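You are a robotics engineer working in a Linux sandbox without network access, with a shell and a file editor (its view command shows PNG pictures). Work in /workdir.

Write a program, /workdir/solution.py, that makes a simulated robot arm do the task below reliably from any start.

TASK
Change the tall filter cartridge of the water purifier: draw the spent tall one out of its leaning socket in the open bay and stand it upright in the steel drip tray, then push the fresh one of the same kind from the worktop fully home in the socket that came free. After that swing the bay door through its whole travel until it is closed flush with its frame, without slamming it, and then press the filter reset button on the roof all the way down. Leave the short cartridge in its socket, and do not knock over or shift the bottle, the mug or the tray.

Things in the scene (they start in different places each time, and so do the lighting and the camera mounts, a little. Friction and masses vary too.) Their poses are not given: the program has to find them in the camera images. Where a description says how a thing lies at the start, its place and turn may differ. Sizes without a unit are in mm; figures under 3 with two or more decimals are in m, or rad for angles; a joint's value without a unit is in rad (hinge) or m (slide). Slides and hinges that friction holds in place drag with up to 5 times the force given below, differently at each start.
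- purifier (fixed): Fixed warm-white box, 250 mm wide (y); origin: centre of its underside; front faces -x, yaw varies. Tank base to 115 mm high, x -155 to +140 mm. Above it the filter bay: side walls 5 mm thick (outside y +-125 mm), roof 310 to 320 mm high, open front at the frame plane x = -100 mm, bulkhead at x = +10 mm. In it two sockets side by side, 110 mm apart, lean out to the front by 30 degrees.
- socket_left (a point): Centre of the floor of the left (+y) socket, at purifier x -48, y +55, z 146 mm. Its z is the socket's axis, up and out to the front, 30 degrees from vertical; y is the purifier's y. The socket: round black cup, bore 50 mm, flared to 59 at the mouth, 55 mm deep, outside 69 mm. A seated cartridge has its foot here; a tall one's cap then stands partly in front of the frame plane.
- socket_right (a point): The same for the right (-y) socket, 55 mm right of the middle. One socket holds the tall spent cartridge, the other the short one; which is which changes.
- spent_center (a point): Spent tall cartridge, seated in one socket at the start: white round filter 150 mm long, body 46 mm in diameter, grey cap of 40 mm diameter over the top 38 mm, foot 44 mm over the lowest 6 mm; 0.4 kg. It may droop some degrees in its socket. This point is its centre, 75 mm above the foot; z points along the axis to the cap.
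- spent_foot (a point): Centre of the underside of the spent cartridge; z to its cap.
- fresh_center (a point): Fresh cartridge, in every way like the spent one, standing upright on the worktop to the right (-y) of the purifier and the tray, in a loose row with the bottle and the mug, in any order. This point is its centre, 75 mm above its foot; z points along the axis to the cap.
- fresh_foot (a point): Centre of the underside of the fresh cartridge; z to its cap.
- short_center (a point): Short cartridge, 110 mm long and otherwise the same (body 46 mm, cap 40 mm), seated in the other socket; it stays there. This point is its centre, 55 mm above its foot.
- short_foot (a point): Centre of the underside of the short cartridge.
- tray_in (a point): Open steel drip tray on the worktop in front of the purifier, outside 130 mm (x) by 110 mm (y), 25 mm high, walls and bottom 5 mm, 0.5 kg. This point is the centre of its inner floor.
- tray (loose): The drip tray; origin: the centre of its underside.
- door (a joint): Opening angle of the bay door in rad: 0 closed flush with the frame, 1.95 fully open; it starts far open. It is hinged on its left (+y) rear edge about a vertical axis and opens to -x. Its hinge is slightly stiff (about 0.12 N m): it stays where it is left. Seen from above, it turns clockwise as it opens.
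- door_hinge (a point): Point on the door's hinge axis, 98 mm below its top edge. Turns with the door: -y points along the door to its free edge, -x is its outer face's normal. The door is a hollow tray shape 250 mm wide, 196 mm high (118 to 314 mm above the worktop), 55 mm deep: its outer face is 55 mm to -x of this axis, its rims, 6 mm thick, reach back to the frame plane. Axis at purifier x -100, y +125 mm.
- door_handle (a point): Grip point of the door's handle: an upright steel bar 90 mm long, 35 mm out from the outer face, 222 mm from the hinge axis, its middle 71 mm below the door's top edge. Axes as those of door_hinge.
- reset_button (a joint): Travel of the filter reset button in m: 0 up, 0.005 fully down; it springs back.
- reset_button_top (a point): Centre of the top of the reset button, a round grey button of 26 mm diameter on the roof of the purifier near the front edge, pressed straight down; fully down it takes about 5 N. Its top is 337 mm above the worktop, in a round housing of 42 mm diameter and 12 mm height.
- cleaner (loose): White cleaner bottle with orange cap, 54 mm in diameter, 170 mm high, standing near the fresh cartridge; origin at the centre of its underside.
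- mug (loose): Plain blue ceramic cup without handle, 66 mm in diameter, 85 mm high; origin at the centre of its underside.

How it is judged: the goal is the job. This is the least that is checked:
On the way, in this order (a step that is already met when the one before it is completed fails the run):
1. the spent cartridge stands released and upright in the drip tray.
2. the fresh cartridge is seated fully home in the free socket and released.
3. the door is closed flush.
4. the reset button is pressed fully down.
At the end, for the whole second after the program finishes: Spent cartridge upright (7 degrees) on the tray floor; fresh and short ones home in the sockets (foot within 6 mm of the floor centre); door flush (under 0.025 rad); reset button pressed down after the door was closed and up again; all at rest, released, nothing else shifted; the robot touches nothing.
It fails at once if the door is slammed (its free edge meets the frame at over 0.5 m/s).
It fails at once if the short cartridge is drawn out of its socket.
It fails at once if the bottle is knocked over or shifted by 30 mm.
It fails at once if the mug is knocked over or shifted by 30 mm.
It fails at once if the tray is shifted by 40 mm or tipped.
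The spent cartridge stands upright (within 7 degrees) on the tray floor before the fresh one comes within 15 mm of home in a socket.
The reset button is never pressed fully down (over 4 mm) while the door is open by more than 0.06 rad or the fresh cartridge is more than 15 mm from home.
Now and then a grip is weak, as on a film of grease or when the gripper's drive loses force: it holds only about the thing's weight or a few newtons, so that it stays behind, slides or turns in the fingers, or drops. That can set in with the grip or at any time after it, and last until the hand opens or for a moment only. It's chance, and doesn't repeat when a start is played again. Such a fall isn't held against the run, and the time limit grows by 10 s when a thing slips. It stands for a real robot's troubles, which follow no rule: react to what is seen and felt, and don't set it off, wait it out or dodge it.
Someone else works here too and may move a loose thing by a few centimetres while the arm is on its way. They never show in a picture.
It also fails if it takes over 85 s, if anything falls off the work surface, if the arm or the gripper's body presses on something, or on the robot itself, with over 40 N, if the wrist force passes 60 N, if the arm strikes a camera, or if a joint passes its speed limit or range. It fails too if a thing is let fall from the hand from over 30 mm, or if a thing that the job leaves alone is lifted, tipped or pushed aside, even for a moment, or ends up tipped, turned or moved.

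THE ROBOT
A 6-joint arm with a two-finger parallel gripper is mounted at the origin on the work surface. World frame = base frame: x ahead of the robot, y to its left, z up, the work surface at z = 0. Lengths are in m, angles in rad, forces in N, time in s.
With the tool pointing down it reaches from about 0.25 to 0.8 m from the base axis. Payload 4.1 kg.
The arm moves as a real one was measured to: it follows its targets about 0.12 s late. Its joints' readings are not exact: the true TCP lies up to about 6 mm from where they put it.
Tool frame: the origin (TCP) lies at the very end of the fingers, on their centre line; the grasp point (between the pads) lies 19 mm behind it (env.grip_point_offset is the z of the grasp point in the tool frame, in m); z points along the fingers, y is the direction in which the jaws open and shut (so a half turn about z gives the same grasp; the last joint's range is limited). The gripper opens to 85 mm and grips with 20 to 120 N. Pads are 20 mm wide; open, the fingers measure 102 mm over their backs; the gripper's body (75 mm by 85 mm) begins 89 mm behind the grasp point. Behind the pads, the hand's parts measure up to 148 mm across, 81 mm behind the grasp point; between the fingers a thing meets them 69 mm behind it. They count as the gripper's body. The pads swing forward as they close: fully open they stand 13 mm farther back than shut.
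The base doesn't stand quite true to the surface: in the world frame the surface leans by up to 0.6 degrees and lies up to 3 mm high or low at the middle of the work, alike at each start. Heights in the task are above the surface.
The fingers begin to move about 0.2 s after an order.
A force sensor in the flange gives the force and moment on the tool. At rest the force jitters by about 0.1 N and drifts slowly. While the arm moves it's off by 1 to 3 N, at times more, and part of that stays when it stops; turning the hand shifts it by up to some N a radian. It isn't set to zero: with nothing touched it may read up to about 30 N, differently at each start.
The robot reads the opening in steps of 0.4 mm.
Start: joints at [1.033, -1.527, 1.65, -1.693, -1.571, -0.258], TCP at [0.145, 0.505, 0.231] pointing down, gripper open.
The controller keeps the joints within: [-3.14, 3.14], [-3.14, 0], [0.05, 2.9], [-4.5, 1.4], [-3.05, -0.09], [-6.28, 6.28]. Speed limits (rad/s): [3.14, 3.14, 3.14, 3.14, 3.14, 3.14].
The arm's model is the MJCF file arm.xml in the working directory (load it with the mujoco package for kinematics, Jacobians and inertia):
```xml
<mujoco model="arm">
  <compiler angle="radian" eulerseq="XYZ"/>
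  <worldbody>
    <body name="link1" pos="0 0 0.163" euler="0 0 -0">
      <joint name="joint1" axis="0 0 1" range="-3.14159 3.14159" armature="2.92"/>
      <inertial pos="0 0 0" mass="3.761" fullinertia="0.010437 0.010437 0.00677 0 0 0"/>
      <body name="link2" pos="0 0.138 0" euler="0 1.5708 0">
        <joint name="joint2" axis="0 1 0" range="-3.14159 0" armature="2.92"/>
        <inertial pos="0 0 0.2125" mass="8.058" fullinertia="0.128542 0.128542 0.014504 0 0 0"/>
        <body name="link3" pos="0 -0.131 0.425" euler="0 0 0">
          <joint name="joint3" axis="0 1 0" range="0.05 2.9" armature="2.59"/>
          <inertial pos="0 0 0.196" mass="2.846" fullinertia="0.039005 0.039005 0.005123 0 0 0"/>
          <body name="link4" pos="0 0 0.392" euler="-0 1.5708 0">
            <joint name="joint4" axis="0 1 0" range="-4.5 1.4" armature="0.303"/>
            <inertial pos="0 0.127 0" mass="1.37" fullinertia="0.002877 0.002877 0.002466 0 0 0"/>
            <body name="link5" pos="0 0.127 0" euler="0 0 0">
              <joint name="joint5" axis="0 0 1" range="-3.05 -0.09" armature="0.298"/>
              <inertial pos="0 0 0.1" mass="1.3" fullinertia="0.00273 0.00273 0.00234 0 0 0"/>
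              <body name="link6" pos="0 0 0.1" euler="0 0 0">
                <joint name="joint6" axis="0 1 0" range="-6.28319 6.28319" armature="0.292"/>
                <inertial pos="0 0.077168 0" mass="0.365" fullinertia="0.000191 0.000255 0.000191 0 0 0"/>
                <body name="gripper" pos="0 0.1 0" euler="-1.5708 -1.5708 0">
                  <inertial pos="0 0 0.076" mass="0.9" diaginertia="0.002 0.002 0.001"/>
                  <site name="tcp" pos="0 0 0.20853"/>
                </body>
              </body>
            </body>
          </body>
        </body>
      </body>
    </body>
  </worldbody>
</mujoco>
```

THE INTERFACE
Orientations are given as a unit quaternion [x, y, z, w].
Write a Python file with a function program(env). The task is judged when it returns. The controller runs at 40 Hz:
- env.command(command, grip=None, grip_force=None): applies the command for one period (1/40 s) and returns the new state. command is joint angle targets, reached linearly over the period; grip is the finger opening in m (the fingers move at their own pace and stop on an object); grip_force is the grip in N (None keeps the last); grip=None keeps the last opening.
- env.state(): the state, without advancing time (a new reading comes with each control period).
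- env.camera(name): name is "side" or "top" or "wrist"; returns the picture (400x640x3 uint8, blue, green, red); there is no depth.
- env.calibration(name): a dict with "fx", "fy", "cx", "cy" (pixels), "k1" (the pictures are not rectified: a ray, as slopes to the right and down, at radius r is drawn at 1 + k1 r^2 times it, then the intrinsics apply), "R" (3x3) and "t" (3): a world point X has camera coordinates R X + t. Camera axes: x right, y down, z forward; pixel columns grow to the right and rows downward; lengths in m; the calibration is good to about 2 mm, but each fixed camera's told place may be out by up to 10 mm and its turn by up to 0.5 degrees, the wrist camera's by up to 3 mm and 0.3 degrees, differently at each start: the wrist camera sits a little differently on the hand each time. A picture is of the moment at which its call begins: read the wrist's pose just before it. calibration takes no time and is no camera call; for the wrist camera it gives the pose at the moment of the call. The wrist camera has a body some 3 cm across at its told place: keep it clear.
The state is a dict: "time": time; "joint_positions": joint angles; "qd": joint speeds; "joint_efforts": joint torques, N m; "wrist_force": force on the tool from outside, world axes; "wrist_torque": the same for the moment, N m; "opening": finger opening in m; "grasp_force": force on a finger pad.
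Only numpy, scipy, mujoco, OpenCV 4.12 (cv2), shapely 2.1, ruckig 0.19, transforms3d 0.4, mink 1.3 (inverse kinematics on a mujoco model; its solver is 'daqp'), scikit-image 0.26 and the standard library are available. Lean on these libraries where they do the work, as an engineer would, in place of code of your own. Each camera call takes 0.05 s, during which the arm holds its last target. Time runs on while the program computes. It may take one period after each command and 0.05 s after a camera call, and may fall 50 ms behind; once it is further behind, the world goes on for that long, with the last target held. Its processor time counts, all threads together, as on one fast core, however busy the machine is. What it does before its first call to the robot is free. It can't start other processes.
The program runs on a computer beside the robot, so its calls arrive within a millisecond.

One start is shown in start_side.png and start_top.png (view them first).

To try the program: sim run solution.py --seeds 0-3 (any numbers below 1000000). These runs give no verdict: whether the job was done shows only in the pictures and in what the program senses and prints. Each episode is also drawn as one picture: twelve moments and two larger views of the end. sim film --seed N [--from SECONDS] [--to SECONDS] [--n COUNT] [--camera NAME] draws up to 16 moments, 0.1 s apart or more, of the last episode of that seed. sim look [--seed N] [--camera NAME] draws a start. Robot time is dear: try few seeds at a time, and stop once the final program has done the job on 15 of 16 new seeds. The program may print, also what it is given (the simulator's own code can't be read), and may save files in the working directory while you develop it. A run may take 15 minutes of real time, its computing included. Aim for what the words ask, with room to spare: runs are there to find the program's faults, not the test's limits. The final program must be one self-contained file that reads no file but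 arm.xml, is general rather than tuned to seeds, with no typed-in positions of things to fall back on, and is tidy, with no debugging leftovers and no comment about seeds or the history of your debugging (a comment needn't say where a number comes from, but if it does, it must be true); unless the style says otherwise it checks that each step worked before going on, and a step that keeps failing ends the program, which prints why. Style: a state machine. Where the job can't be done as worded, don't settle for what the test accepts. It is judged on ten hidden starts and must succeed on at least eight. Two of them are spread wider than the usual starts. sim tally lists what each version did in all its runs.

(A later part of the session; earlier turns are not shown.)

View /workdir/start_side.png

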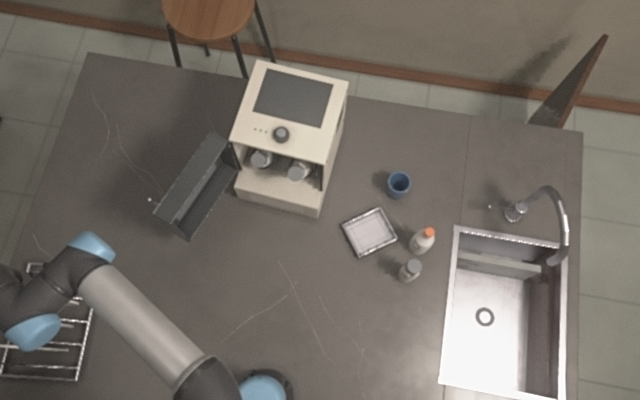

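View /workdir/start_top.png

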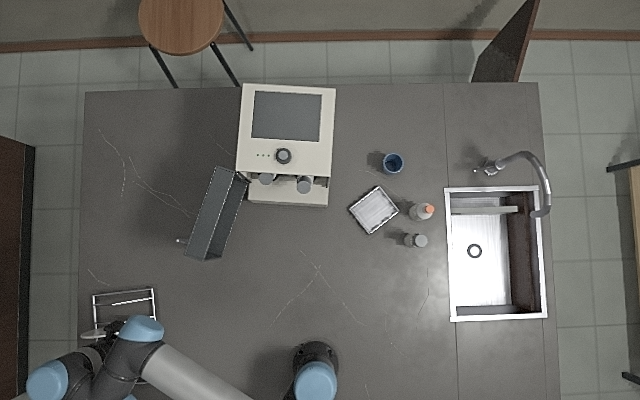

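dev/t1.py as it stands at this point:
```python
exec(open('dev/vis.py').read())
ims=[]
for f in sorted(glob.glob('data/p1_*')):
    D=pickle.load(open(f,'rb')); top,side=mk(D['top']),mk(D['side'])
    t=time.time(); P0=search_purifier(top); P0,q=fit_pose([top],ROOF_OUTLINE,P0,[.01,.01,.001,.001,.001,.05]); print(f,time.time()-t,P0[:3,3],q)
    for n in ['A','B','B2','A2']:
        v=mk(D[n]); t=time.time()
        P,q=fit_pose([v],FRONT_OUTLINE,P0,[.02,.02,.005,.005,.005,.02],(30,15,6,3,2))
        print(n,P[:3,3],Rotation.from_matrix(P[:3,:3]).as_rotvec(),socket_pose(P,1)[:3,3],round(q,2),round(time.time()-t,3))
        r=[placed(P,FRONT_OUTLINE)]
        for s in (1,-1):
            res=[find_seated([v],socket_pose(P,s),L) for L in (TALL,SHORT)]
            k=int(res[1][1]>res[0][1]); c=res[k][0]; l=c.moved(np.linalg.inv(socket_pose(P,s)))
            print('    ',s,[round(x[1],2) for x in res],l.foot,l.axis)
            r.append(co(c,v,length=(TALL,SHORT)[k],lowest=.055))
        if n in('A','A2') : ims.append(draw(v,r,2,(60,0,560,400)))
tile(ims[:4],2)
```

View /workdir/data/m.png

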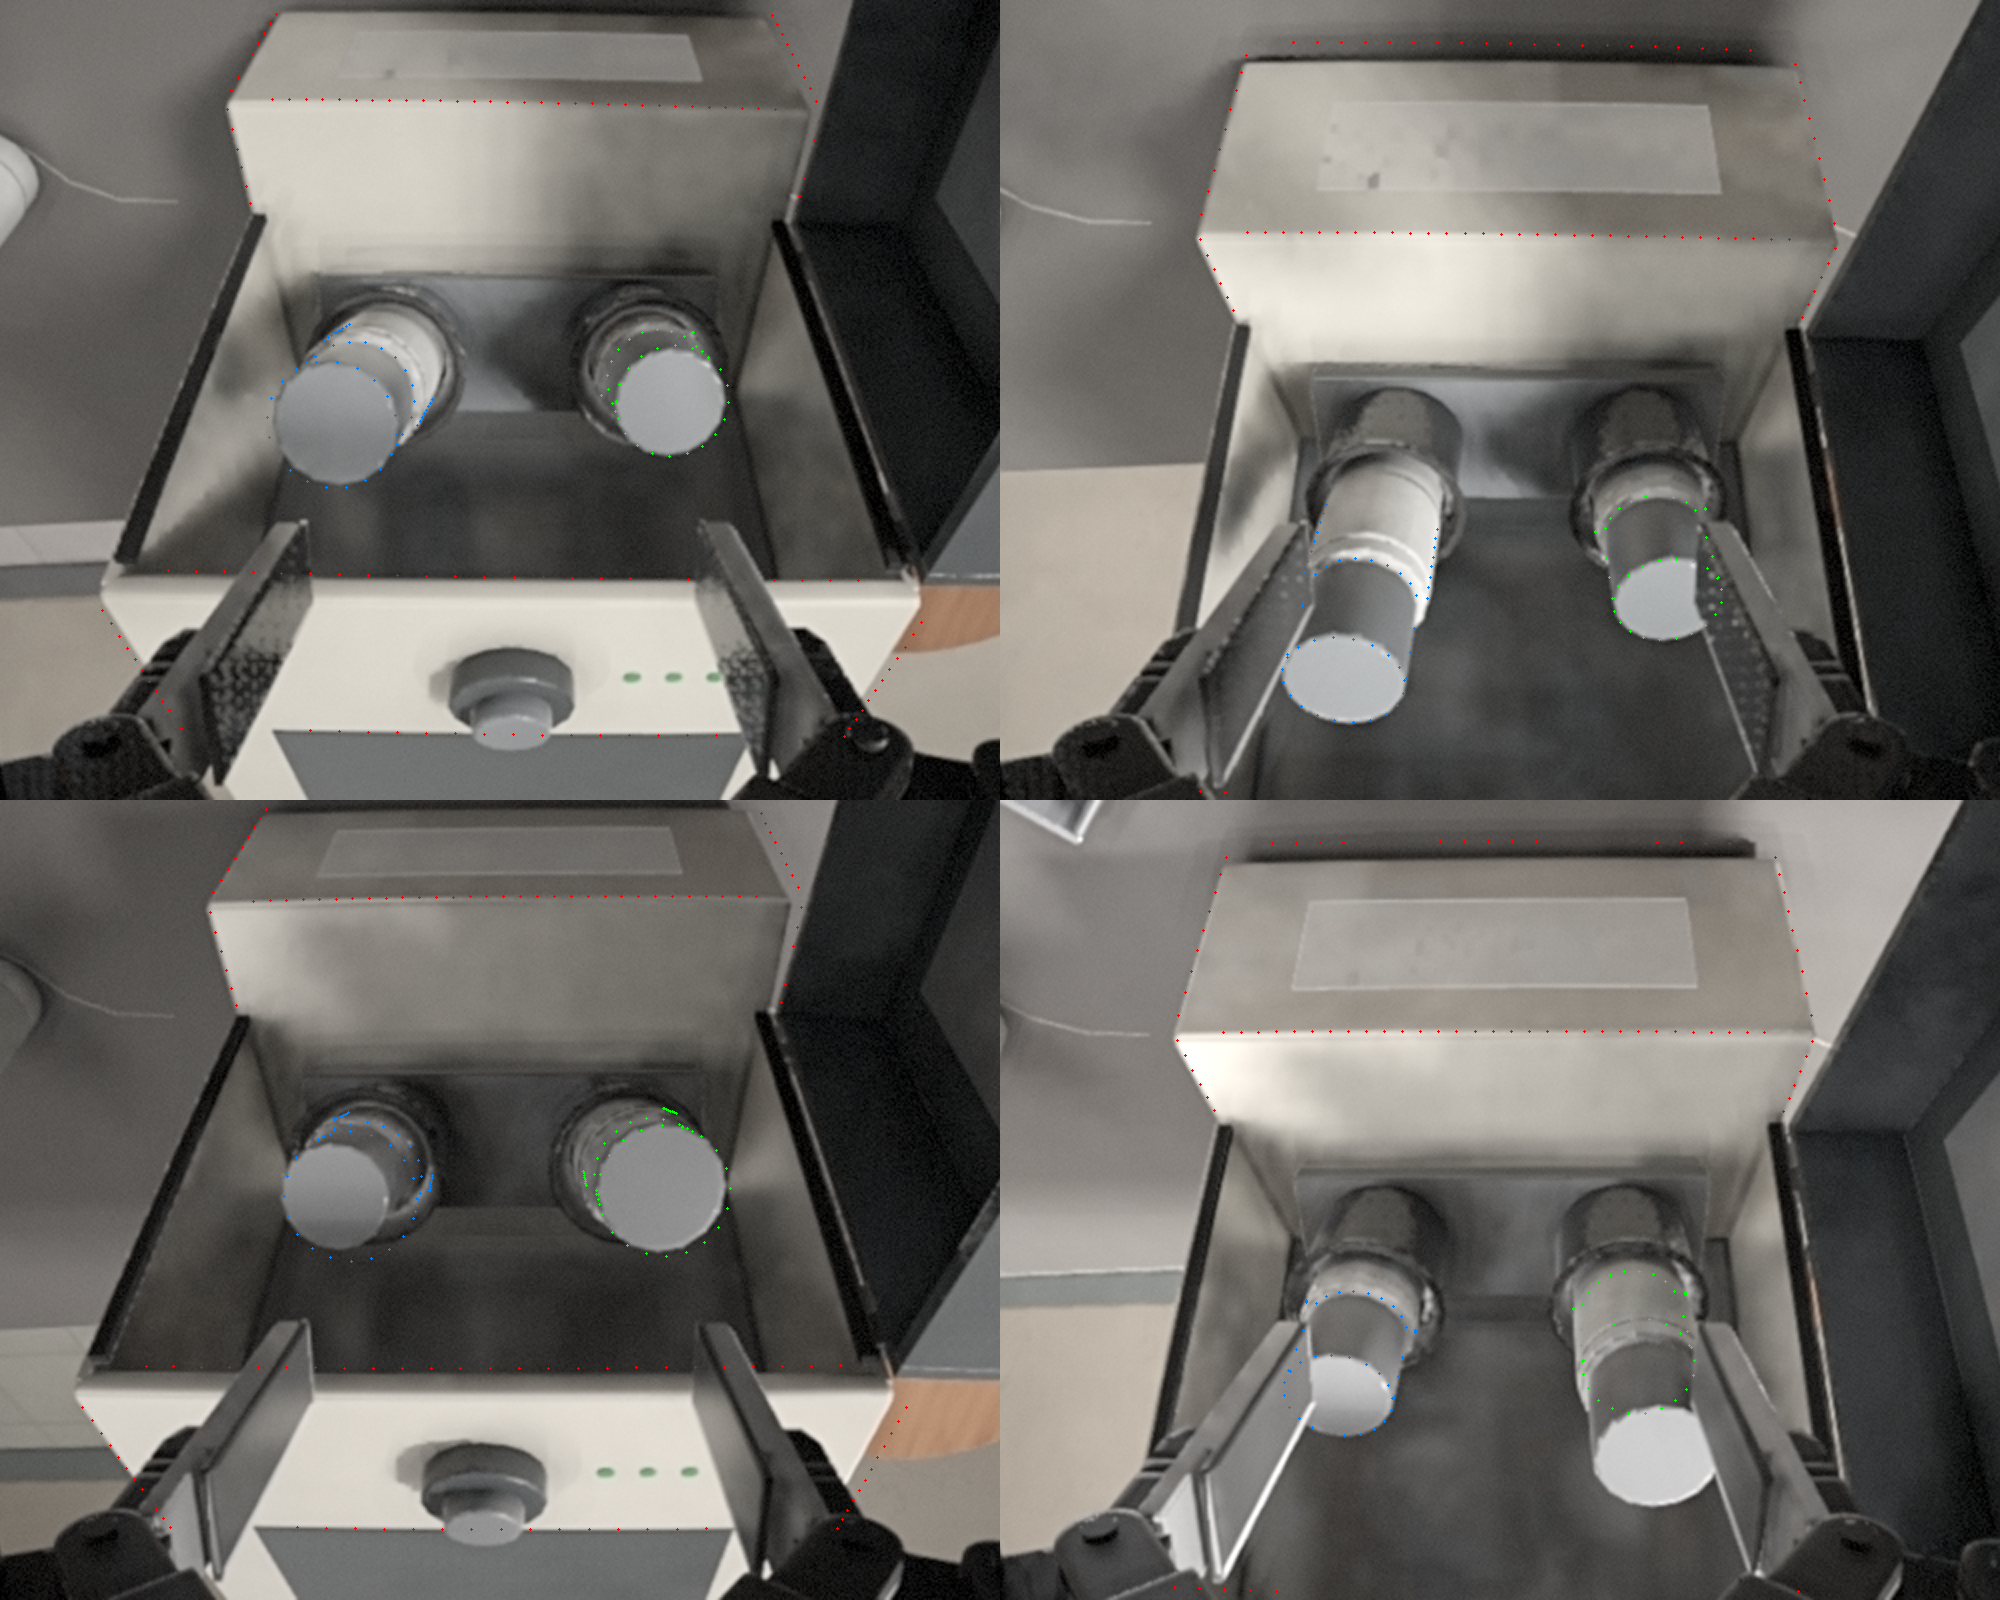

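```bash
cd /workdir; cat > dev/t2.py <<'E'
exec(open('dev/vis.py').read())
# straight edges with free positions, jointly over the four views
W=HALF_WIDTH
def parts(g):
    ceil,rw,px,tw,tt,tf,bot,si,so,sx=g
    return [polyline([(FRAME_X,W,ceil),(FRAME_X,-W,ceil)],0.01001,True),
    polyline([(FRAME_X,-rw,ROOF),(-0.05,-rw,ROOF)],0.0081,True),polyline([(-0.05,rw,ROOF),(FRAME_X,rw,ROOF)],0.0081,True),
    polyline([(px,-.09,ROOF),(px,.09,ROOF)],0.0121,True),
    polyline([(FRAME_X,tw,tt),(tf,tw,tt),(tf,-tw,tt),(FRAME_X,-tw,tt)],0.5) ,
    *[outline(np.linspace(a,b,10),unit(np.subtract(b,a)),sg) for a,b,sg in [((tf,.11,tt),(tf,-.11,tt),0),((tf,tw,tt-.01),(tf,tw,.02),0),((tf,-tw,tt-.01),(tf,-tw,.02),0),((tf,.11,bot),(tf,-.11,bot),1),
      ((sx,si,.13),(sx,si,.29),0),((sx,-si,.13),(sx,-si,.29),0),((sx,-so,.13),(sx,-so,.29),0)]]]
g0=np.array([.31,.125,-.01,.125,.115,-.155,.008,.118,.125,-.1])
ims=[]
for f in sorted(glob.glob('data/p1_*')):
    D=pickle.load(open(f,'rb')); vs=[mk(D[n]) for n in ['A','B','B2','A2']]
    top=mk(D['top']);P0=search_purifier(top)
    P0,q=fit_pose([vs[3]],FRONT_OUTLINE,P0,[.02,.02,.005,.005,.005,.02],(30,15,6,3,2))
    def model(p,v): return placed(P0@nudge(p),np.vstack(parts(g0+p[6:])))
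    p,q=fit(vs,model,[.01]*3+[.02]*3+[.003]*9+[1e-5],(10,6,4,3,2,2)); P=P0@nudge(p)
    print(P[:3,3],Rotation.from_matrix(P[:3,:3]).as_rotvec(),(g0+p[6:])*1000,q)
    if not ims:
      for v in vs: ims.append(draw(v,[model(p,v)],2,(60,0,560,400)))
tile(ims[:4],2)
E
python dev/t2.py
```

View /workdir/data/m.png

```text
[0.7067 0.0407 0.003 ] [-0.0033  0.0055 -0.1226] [ 311.384   123.9158   -9.4862  123.8382  111.5498 -155.7426   10.5102  116.9913  124.2301 -100.    ] 0.8355572539060105
[0.6964 0.0444 0.0035] [-0.0008 -0.0036 -0.1016] [ 311.201   123.5428  -11.5826  123.8328  112.7078 -157.0801   10.2994  116.794   124.1126 -100.    ] 0.8325462431864403
[0.703  0.105  0.0025] [0.0029 0.0034 0.1778] [ 311.9344  124.7044   -8.257   124.0413  112.3371 -155.5885   11.2648  116.74    124.1022 -100.    ] 0.8747609438567326
```

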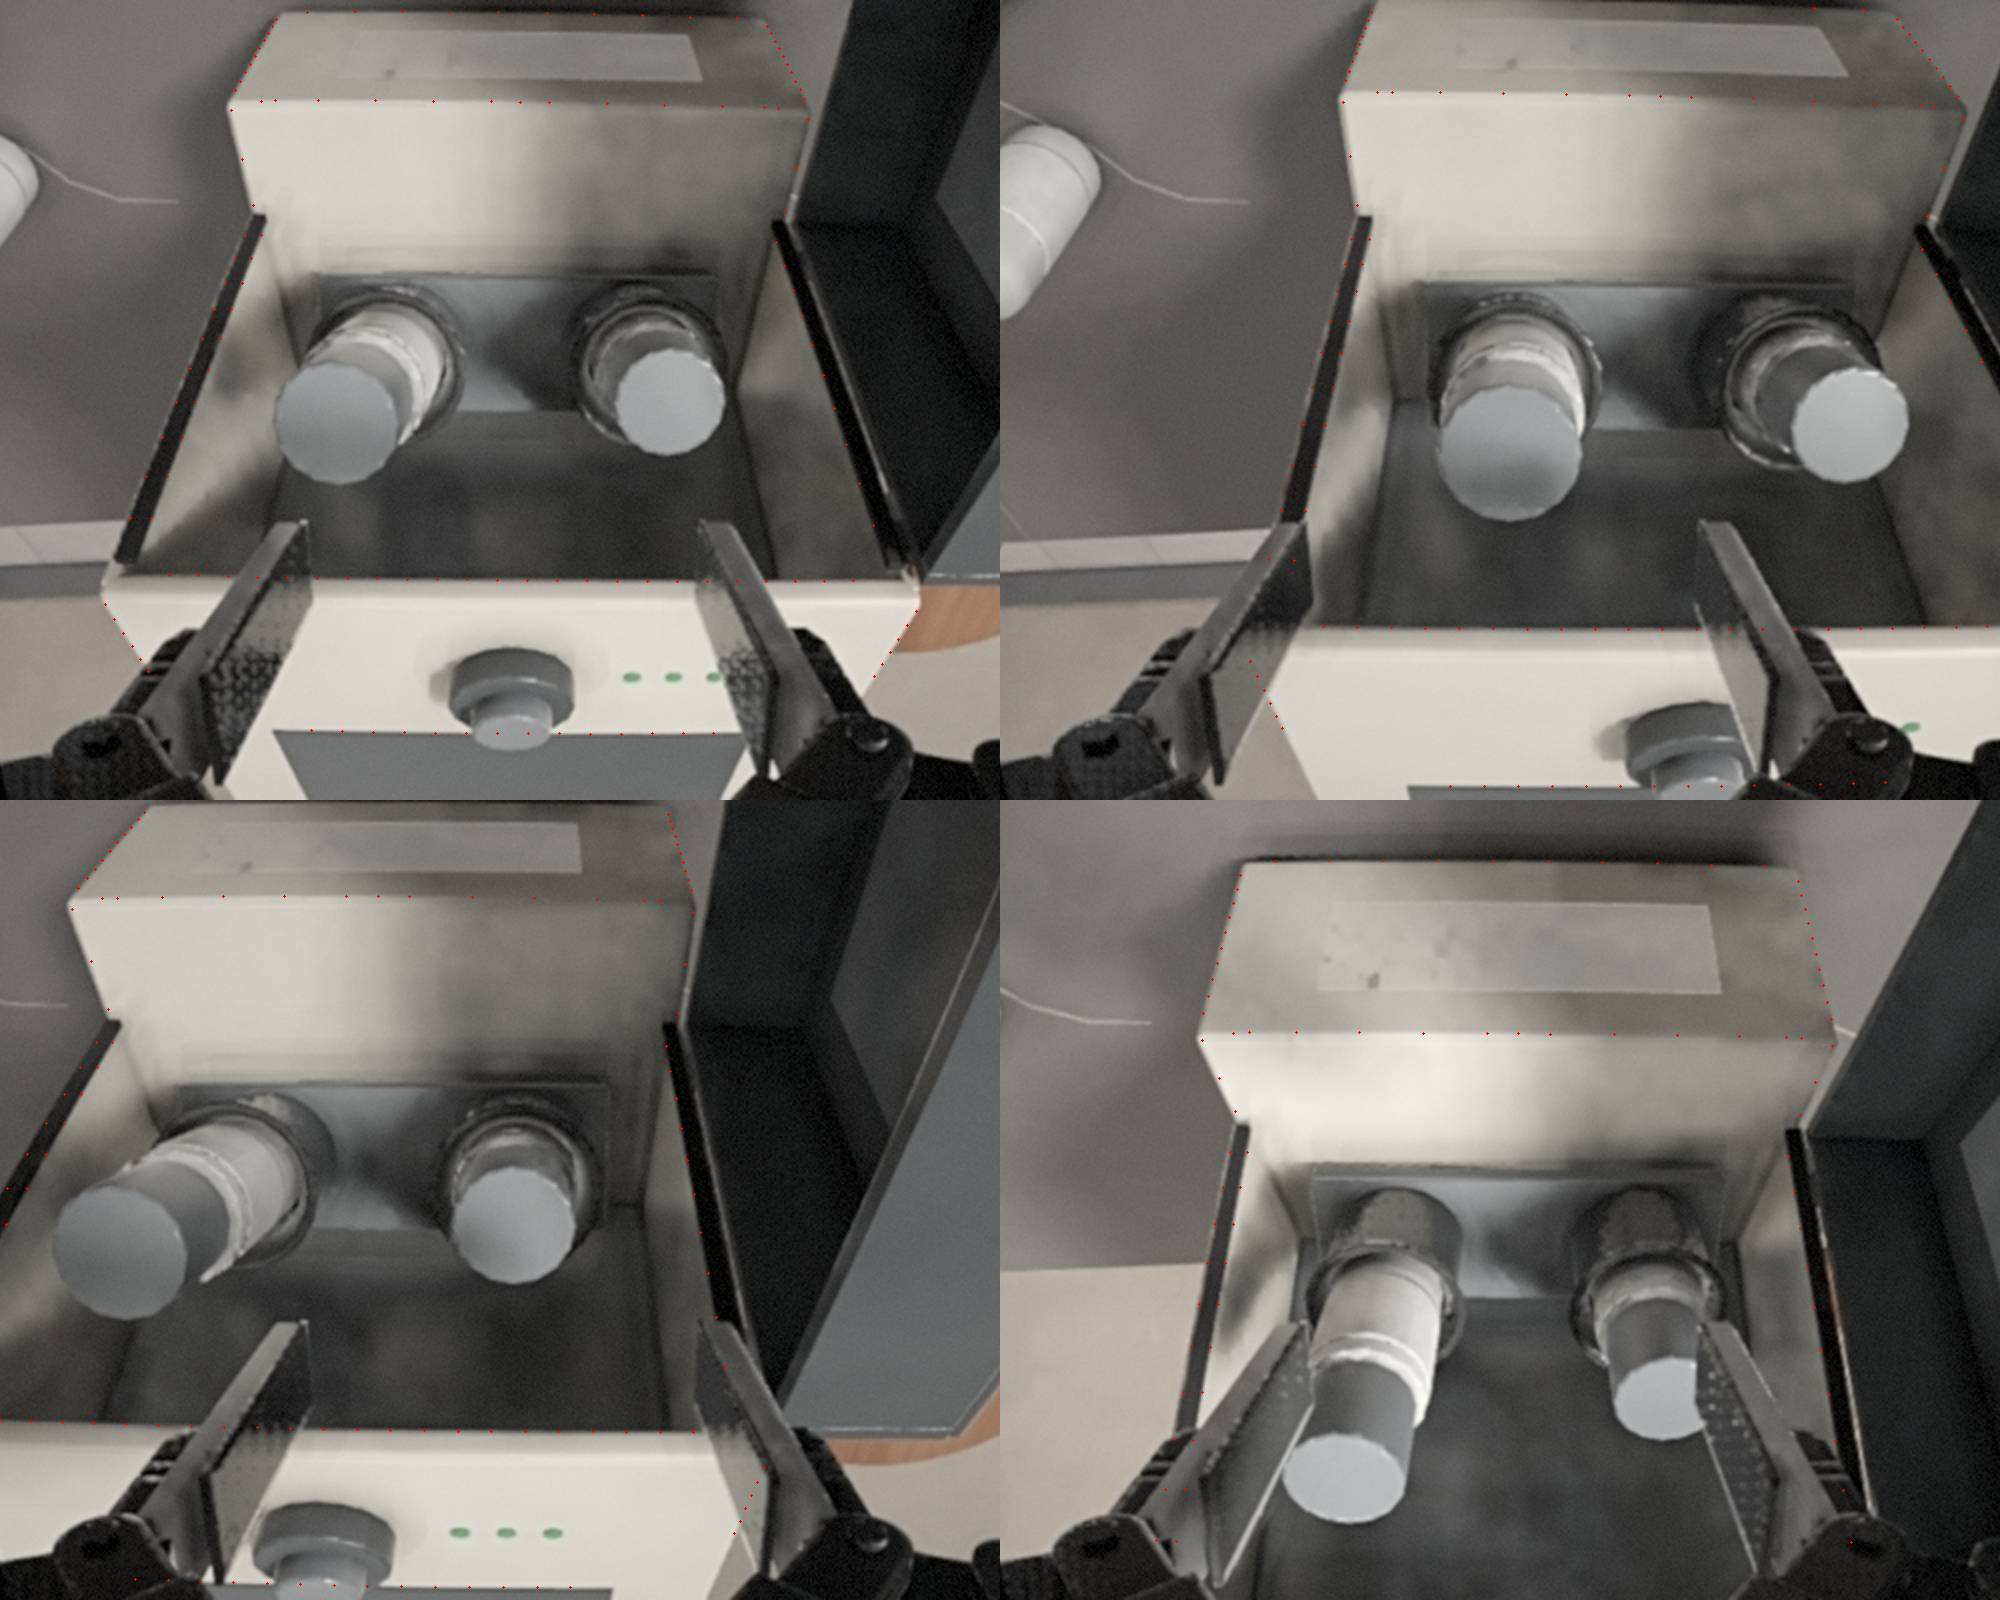

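```bash
cd /workdir; cat > dev/t3.py <<'E'
exec(open('dev/vis.py').read())
import sys
W=HALF_WIDTH
names='ceil rw px tw tt tf bot si so sx rimr rimh capr bx'.split()
g0=np.array([.311,.124,-.01,.124,.114,-.155,.012,.117,.124,-.1,.0345,.055,.02,-.055])
def seg(a,b,sg=0,n=10): return outline(np.linspace(a,b,n),unit(np.subtract(b,a)),sg)
def ring(T,r,h,ang,sg=0):
    c=heading(ang); return placed(T,outline(r*c+h*Z,heading(ang+np.pi/2),sg))
def parts(g,d):
    ceil,rw,px,tw,tt,tf,bot,si,so,sx,rimr,rimh,capr,bx=g
    o=[seg((FRAME_X,.11,ceil),(FRAME_X,-.11,ceil),1,20),seg((-.095,-rw,ROOF),(-.05,-rw,ROOF),1,6),seg((-.05,rw,ROOF),(-.095,rw,ROOF),1,6),
    seg((px,-.08,ROOF),(px,.08,ROOF),1),seg((-.105,tw,tt),(-.15,tw,tt),0,5),seg((-.105,-tw,tt),(-.15,-tw,tt),0,5),
    seg((tf,.11,tt),(tf,-.11,tt)),seg((tf,tw,tt-.01),(tf,tw,.02)),seg((tf,-tw,tt-.01),(tf,-tw,.02)),seg((tf,.11,bot),(tf,-.11,bot),1),
    seg((sx,si,.13),(sx,si,.29)),seg((sx,-si,.13),(sx,-si,.29)),seg((sx,-so,.13),(sx,-so,.29)),
    seg((sx,.123,.118),(sx,.118,.118),0,2)[:0]]
    for s,L,dd in zip((1,-1),Ls,(d[:2],d[2:])):
        S=socket_pose(np.eye(4),s)
        o.append(ring(S@pose(.027*Z,turn([dd[0],dd[1],0])),capr,L-.027,np.arange(20)*np.pi/10))
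    o.append(ring(pose((bx,0,0)),.013,.337,np.arange(12)*np.pi/6))
    o.append(ring(pose((bx,0,0)),.021,.320,np.pi+np.linspace(-1.2,1.2,8)))
    return np.vstack(o)
ims=[]
for f,Ls in zip(sorted(glob.glob('data/p1_*')),[(SHORT,TALL),(TALL,SHORT),(TALL,SHORT)]):
    D=pickle.load(open(f,'rb')); ns=['A','B','B2','A2']; vs=[mk(D[n]) for n in ns]
    for v,n in zip(vs,ns):
        v.f0=v.frame.copy(); v.foc=v.focal.copy()
        for s in (1,-1):
            v.hide(apply(D[n][2],grid([-.014,.014],[s*.04,s*.054],[-.01,-.05]))); v.hide(apply(D[n][2],grid([-.022,.022],[s*.04,s*.08],[-.05,-.1])))
    top=mk(D['top']);P0=search_purifier(top)
    P0,q=fit_pose([vs[3]],FRONT_OUTLINE,P0,[.02,.02,.005,.005,.005,.02],(30,15,6,3,2))
    def model(p,v):
        v.frame=v.f0@nudge(p[6:12]); v.focal=v.foc*(1+p[12])
        return placed(P0@nudge(p),parts(g0+p[17:],p[13:17]))
    p,q=fit(vs,model,[.01]*3+[.02]*3+[.002]*3+[.003]*3+[.01]+[.05]*4+[.002]*9+[.001]+[.002]*4,(12,8,6,4,3,2,2,2)); P=P0@nudge(p)
    print(P[:3,3],Rotation.from_matrix(P[:3,:3]).as_rotvec(),'cam',p[6:13],'droop',p[13:17],q); print(dict(zip(names,((g0+p[17:])*1000).round(1).tolist())))
    if not ims:
      for v in vs: ims.append(draw(v,[model(p,v),np.vstack([ring(socket_pose(P,s),r,.055,np.arange(40)*np.pi/20) for s in(1,-1) for r in (.0345,)])],2,(60,0,560,400)))
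tile(ims[:4],2)
E
python dev/t3.py
```

View /workdir/data/m.png

```text
[0.7055 0.0414 0.0023] [-0.0015  0.0081 -0.1203] cam [-0.     -0.001   0.0001 -0.0002  0.0004  0.0009 -0.0005] droop [-0.0023 -0.0343  0.0014 -0.0452] 0.8474911309865663
{'ceil': 310.9, 'rw': 123.7, 'px': -9.8, 'tw': 124.0, 'tt': 114.1, 'tf': -155.1, 'bot': 10.2, 'si': 116.9, 'so': 124.1, 'sx': -100.1, 'rimr': 34.5, 'rimh': 55.0, 'capr': 19.3, 'bx': -53.5}
[0.6937 0.0447 0.0028] [ 0.0015  0.0029 -0.094 ] cam [-0.0001 -0.0005 -0.     -0.0002 -0.0021 -0.0033 -0.0015] droop [-0.0042 -0.1175 -0.0046 -0.0281] 0.8189408676498323
{'ceil': 311.2, 'rw': 123.7, 'px': -10.1, 'tw': 124.3, 'tt': 112.8, 'tf': -156.2, 'bot': 11.6, 'si': 116.6, 'so': 123.9, 'sx': -99.9, 'rimr': 34.5, 'rimh': 55.0, 'capr': 19.2, 'bx': -52.9}
[0.7013 0.1044 0.0027] [0.003  0.003  0.1783] cam [-0.     -0.0011  0.0005  0.0009 -0.001   0.0001 -0.0026] droop [-0.0042 -0.1238 -0.0038 -0.0285] 0.865855169754762
{'ceil': 311.4, 'rw': 124.5, 'px': -9.8, 'tw': 124.0, 'tt': 112.2, 'tf': -155.6, 'bot': 11.1, 'si': 116.6, 'so': 124.0, 'sx': -99.7, 'rimr': 34.5, 'rimh': 55.0, 'capr': 19.4, 'bx': -52.9}
```

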